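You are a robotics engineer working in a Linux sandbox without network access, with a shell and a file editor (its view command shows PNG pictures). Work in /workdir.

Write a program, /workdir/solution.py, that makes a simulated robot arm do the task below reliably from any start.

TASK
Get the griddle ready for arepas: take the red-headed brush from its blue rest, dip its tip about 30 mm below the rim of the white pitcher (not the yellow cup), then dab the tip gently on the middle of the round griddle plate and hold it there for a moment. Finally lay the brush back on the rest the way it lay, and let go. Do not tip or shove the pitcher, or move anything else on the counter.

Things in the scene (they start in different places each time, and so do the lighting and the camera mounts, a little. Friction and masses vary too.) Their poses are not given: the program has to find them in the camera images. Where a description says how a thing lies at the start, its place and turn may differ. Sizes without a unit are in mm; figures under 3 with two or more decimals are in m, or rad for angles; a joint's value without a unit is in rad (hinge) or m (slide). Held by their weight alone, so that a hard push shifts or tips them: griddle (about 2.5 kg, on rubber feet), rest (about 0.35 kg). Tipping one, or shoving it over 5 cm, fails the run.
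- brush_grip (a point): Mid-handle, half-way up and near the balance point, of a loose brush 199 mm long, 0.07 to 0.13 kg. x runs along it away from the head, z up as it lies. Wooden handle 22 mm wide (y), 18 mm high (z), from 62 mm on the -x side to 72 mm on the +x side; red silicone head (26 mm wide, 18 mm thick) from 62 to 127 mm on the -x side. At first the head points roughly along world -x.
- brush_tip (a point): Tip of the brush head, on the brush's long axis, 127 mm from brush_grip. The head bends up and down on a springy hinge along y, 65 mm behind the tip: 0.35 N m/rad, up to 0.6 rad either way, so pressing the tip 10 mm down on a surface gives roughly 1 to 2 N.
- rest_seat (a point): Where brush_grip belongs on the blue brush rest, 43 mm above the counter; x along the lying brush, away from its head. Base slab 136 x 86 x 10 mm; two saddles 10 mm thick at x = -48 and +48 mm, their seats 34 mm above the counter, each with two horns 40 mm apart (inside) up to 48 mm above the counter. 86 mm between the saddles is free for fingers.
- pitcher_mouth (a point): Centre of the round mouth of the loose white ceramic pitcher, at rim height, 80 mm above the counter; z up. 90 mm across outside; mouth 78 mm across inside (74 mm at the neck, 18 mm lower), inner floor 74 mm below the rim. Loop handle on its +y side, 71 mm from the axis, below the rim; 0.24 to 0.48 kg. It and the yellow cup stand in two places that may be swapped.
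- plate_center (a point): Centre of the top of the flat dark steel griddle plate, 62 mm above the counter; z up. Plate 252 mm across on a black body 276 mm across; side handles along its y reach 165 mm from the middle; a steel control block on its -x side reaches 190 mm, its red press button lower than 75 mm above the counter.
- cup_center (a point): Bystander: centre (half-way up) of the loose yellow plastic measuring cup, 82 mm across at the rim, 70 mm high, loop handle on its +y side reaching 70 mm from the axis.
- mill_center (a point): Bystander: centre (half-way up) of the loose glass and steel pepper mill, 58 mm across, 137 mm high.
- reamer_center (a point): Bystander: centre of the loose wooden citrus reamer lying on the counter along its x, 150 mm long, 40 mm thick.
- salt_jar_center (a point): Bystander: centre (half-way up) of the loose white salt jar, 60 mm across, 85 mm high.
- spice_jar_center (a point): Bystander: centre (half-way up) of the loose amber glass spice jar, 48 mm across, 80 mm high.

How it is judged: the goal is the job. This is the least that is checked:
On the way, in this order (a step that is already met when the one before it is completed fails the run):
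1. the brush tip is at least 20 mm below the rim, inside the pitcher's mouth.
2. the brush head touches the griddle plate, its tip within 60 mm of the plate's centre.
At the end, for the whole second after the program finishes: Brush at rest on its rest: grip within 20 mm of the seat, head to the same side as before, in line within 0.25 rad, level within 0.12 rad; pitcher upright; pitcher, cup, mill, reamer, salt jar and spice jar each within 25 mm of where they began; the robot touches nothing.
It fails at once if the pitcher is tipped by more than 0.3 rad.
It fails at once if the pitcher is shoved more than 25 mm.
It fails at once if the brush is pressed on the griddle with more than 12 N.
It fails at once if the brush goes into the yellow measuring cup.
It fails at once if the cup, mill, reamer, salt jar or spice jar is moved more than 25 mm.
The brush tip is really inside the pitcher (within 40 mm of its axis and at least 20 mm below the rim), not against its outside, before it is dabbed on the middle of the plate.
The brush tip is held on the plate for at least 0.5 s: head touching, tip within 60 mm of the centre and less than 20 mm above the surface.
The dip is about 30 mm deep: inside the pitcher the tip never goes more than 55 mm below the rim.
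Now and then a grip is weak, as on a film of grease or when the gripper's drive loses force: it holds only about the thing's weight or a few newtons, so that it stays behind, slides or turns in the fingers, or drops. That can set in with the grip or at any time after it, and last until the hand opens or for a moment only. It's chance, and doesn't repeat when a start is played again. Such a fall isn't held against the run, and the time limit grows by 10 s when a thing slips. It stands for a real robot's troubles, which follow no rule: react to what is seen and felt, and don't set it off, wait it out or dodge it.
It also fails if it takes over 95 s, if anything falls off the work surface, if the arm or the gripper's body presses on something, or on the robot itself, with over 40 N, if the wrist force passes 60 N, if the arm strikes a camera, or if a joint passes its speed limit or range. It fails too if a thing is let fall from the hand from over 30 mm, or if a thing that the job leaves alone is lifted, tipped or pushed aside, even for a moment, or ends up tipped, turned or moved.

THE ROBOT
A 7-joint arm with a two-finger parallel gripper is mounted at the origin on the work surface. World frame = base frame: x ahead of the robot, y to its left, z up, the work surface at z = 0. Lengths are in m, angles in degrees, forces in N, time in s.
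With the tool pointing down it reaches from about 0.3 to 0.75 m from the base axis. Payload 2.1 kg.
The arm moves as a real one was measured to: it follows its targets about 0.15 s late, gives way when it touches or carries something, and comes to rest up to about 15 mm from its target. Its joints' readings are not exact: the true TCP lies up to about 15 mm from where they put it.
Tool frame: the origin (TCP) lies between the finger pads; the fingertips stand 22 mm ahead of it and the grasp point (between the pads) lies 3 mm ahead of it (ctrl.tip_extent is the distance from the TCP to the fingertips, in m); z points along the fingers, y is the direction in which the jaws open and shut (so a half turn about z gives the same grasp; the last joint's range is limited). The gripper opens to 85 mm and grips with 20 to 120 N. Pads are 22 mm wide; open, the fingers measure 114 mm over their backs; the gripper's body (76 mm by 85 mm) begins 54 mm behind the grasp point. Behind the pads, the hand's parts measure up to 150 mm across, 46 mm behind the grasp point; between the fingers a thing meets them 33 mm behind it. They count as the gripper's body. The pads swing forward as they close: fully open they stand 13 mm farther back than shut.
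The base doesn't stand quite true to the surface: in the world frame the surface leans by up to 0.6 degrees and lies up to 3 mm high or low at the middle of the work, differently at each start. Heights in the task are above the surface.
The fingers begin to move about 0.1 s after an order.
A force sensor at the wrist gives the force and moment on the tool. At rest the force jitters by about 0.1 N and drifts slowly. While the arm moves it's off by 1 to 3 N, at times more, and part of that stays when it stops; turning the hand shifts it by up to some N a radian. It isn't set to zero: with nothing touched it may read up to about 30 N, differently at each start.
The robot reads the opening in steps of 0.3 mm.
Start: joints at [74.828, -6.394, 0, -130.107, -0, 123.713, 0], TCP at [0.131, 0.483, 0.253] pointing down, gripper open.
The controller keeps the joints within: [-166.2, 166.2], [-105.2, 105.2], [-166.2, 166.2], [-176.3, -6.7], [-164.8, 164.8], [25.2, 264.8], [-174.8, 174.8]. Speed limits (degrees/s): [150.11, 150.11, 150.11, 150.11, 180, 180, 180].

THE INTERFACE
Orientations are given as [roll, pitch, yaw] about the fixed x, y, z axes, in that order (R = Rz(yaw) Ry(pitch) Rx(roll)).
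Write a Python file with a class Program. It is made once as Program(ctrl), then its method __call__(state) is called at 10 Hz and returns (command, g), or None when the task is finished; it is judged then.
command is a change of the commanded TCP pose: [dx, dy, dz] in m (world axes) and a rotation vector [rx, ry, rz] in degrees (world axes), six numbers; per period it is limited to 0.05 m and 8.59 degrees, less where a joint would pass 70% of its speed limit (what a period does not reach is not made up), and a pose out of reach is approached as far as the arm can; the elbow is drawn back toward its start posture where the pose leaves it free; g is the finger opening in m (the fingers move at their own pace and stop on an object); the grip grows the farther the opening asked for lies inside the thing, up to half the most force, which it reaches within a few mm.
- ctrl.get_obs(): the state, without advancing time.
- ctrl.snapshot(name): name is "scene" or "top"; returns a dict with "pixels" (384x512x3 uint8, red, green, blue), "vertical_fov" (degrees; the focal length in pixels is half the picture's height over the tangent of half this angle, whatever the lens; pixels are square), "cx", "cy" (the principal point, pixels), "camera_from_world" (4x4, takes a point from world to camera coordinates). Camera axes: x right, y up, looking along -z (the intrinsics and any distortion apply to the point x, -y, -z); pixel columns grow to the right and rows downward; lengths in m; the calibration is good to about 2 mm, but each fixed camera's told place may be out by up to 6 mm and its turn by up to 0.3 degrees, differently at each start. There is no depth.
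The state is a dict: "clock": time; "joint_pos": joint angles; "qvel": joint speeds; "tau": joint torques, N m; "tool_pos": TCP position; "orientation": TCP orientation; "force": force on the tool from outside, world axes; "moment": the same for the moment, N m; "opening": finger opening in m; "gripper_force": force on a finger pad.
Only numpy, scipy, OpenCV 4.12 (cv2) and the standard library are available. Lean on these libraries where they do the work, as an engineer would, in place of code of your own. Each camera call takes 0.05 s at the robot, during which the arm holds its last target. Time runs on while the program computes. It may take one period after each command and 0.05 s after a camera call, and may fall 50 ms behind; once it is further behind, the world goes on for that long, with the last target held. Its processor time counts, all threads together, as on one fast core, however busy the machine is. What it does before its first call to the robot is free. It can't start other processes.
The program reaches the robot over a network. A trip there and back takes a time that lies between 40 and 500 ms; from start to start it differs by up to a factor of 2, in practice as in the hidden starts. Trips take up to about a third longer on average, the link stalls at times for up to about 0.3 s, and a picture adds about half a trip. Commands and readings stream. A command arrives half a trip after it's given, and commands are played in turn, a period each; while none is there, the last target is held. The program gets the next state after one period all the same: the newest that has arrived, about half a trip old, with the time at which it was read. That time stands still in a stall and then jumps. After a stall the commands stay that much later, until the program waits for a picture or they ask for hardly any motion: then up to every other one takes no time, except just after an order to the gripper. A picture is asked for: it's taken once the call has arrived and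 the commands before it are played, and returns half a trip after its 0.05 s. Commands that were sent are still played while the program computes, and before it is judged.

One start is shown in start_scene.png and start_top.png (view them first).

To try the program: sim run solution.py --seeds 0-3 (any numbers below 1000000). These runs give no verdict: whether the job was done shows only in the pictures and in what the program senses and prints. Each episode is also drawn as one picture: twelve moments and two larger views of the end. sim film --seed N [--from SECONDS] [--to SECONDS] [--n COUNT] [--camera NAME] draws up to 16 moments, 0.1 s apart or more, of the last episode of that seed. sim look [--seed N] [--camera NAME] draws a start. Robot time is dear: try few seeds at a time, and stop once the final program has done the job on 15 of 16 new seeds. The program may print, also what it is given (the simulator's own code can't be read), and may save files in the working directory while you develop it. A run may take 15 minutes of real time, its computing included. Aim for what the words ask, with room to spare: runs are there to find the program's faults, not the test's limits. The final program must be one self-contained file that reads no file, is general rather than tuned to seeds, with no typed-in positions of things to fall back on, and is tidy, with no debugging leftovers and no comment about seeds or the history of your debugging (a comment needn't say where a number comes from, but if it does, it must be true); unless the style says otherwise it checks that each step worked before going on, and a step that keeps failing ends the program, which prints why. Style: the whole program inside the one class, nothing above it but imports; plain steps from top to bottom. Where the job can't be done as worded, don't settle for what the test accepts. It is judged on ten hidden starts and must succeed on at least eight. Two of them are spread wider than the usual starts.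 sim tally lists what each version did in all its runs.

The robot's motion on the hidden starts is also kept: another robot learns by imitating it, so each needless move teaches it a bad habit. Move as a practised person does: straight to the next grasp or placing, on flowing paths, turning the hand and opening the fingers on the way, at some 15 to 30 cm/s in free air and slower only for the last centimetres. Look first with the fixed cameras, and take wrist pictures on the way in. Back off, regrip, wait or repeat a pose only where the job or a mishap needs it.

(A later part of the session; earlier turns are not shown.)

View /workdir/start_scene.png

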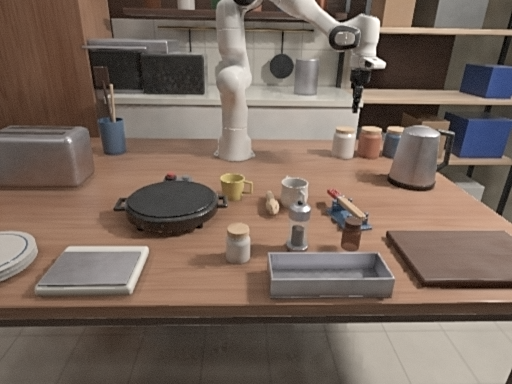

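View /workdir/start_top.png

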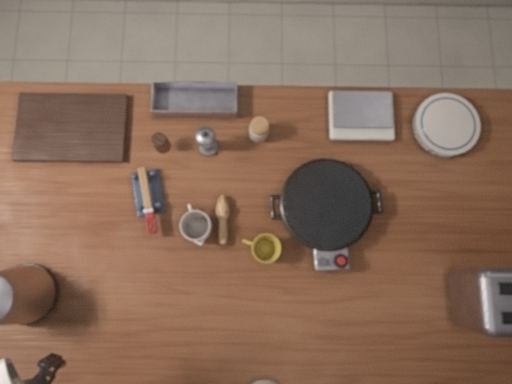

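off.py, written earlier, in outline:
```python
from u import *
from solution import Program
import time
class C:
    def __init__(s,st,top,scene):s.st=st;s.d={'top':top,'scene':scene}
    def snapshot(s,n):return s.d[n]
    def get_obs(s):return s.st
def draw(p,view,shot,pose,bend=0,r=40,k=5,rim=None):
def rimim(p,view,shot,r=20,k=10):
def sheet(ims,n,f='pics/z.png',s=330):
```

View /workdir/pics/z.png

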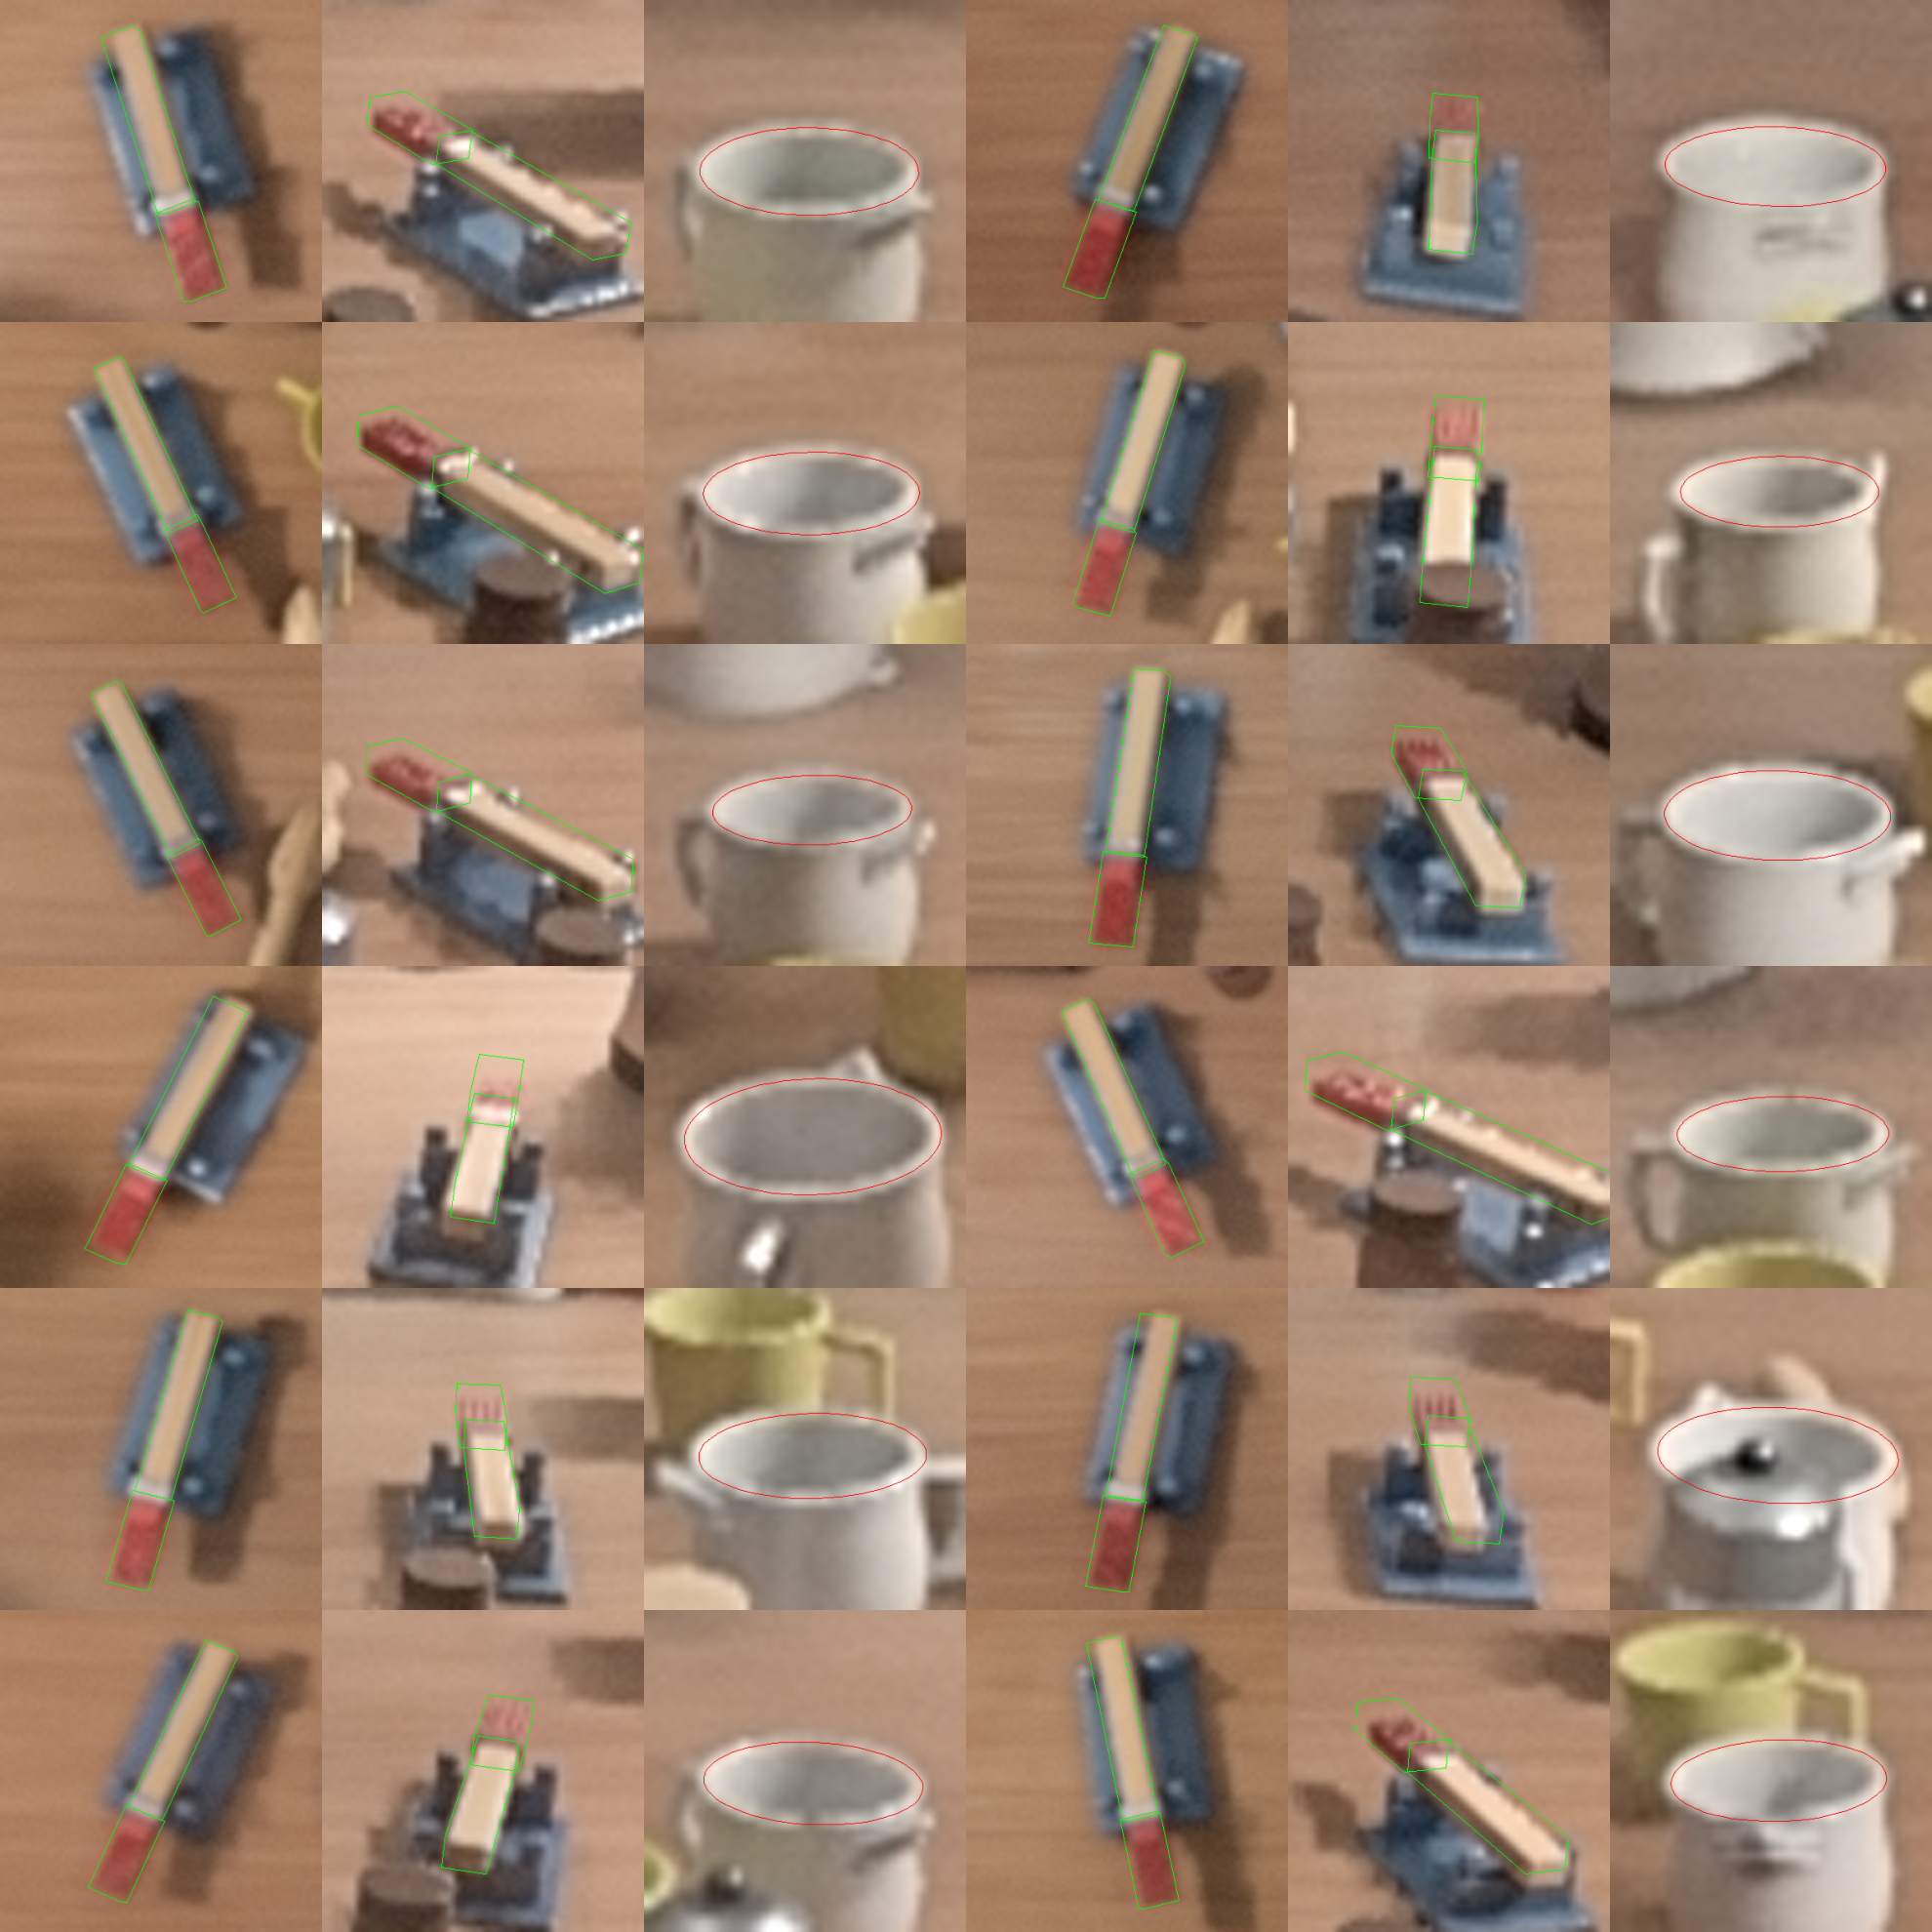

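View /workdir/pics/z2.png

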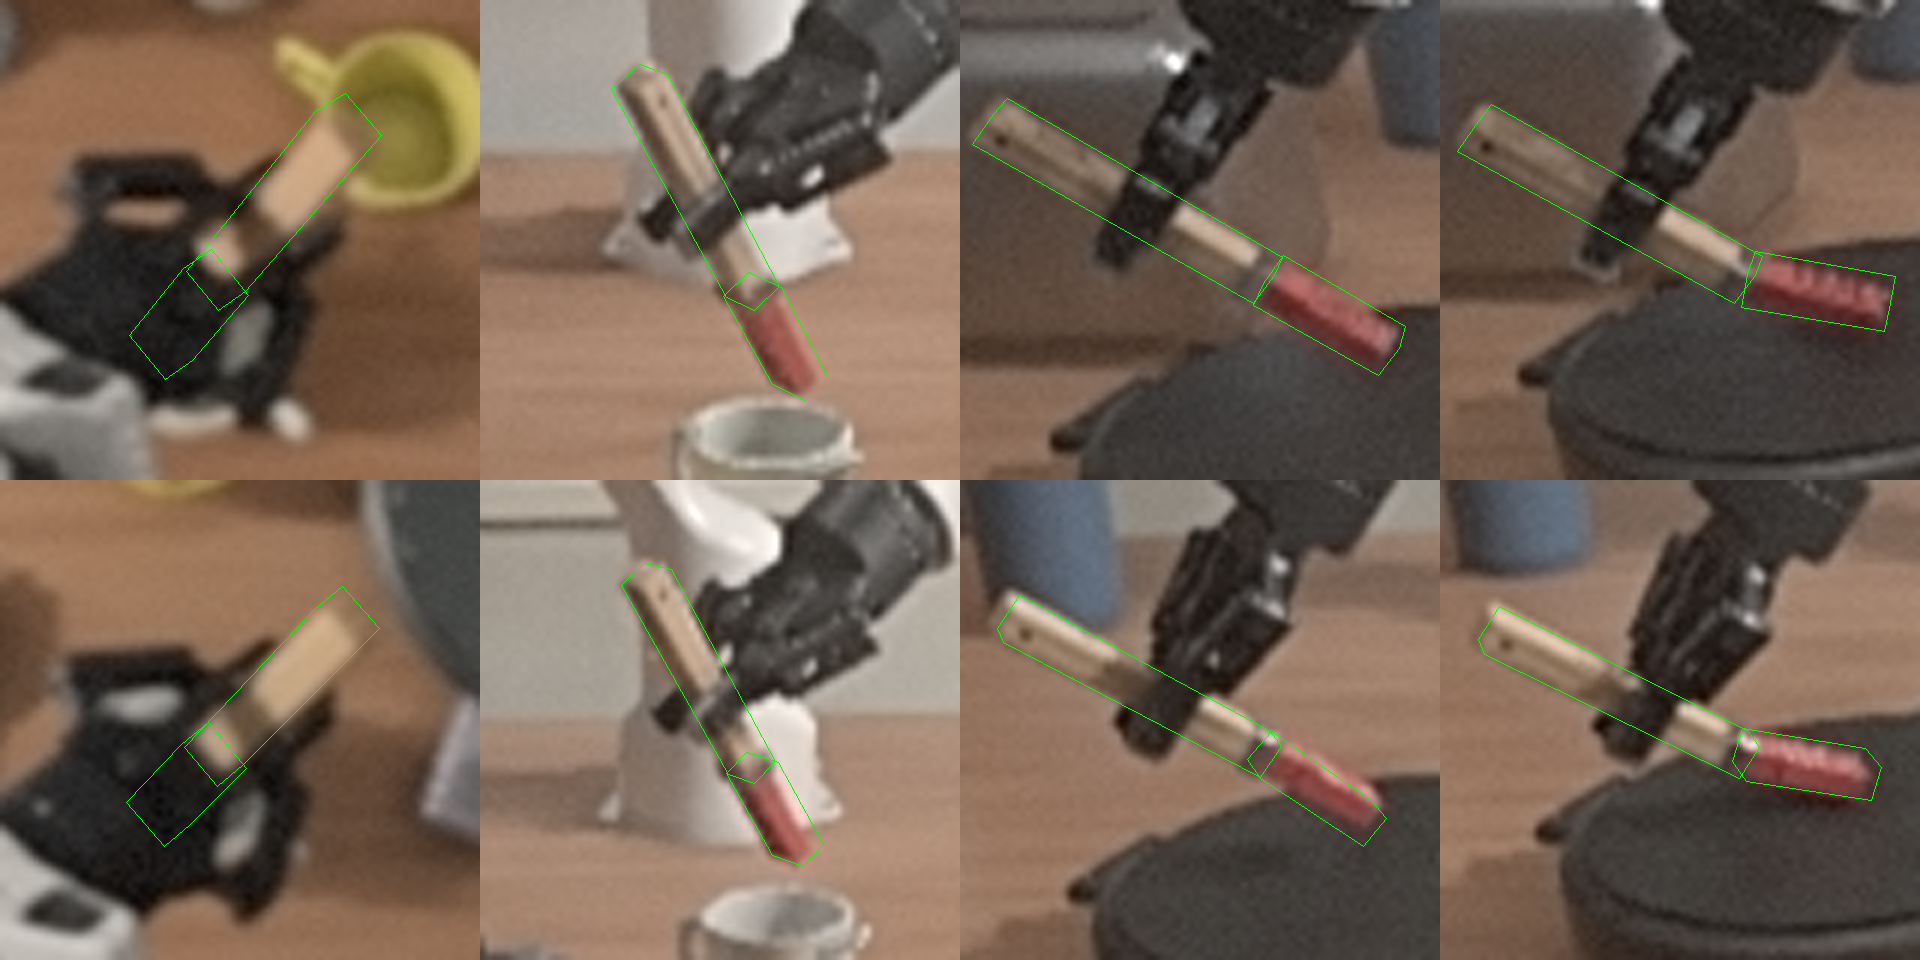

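```bash
cd /workdir; cat > v.py <<'E'
from off import *
import scipy;print(scipy.__version__)
for i in (0,2,6,9,11):
    d=D[i];p=Program(C(d['st'],d['top'][0],d['scene'][0]));p.survey();t=p.first['top']
    sp=np.array([.01,.01,0,.1,0,0]);print(i,p.best(lambda q:p.brush_match(t,p.seat+q),-sp,sp,size=200))
    Y=np.arange(-.024,.025,.004);P=p.seat[:3]+p.turn(p.seat).apply(np.c_[0*Y,Y,0*Y])
    print(p.sample(t,t['colour'],P[None])[0].T)
E
python3 v.py
```

```text
1.16.1
0 (array([0.0002, 0.    , 0.    , 0.001 , 0.    , 0.    ]), np.float64(1.0356099392325597))
[[ 4.9425  4.9353  4.9194  5.1308  5.2762  5.2989  5.2946  5.2959  5.2363  5.1077  5.0756  5.1064  5.2182]
 [-0.2601 -0.0555  0.2283  0.4071  0.4723  0.5067  0.4756  0.3605  0.1794 -0.053  -0.2311 -0.2638 -0.1476]
 [ 0.1446  0.167   0.1325  0.0124 -0.0442 -0.0718 -0.0454  0.0138  0.09    0.1344  0.1396  0.1537  0.1584]]
2 (array([0.0005, 0.0002, 0.    , 0.0011, 0.    , 0.    ]), np.float64(1.2035602806917765))
[[ 4.694   4.7302  4.8078  4.9576  5.1675  5.2406  5.2388  5.2642  5.2831  5.1853  5.0394  5.0156  5.0408]
 [-0.3656 -0.2674 -0.0663  0.2031  0.3833  0.5016  0.5598  0.5091  0.365   0.1649 -0.0949 -0.3256 -0.4204]
 [ 0.1295  0.1528  0.1509  0.0835  0.0161 -0.0541 -0.0953 -0.0637  0.0176  0.0976  0.1473  0.1542  0.1442]]
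6 (array([0.0001, 0.0002, 0.    , 0.0019, 0.    , 0.    ]), np.float64(0.9750018513224842))
[[ 4.4565  4.5879  4.9227  5.222   5.3422  5.3414  5.3191  5.2912  5.1895  5.0242  4.994   4.9988  4.994 ]
 [-0.0143  0.2136  0.3683  0.4197  0.4581  0.4898  0.456   0.3497  0.1874  0.0142 -0.0465  0.0813  0.3245]
 [ 0.3087  0.2     0.0896  0.0298 -0.0138 -0.0247  0.0032  0.0803  0.1628  0.267   0.3178  0.298   0.2286]]
9 (array([0.0001, 0.0002, 0.    , 0.0028, 0.    , 0.    ]), np.float64(1.00633745683566))
[[ 4.9239  4.8716  4.8912  5.1198  5.251   5.278   5.2797  5.2607  5.1685  5.0622  5.0659  5.1059  5.1097]
 [-0.1938  0.0038  0.2691  0.415   0.4828  0.4997  0.4456  0.3194  0.1496 -0.057  -0.1809 -0.1643 -0.0349]
 [ 0.2103  0.2041  0.1119  0.0142 -0.0418 -0.0703 -0.012   0.0546  0.1368  0.2025  0.2329  0.2351  0.2399]]
11 (array([0.0001, 0.0001, 0.    , 0.0036, 0.    , 0.    ]), np.float64(1.0439405178377497))
[[ 4.7154  4.7624  4.9102  5.1941  5.3217  5.3471  5.3504  5.3508  5.2431  5.0371  4.9776  5.0385  5.079 ]
 [-0.2637 -0.032   0.2586  0.4032  0.4781  0.5139  0.4795  0.362   0.2046 -0.0169 -0.2033 -0.2025 -0.0398]
 [ 0.2167  0.2091  0.0826  0.0097 -0.0469 -0.0558 -0.0446  0.0223  0.1086  0.1779  0.2208  0.2517  0.2563]]
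```

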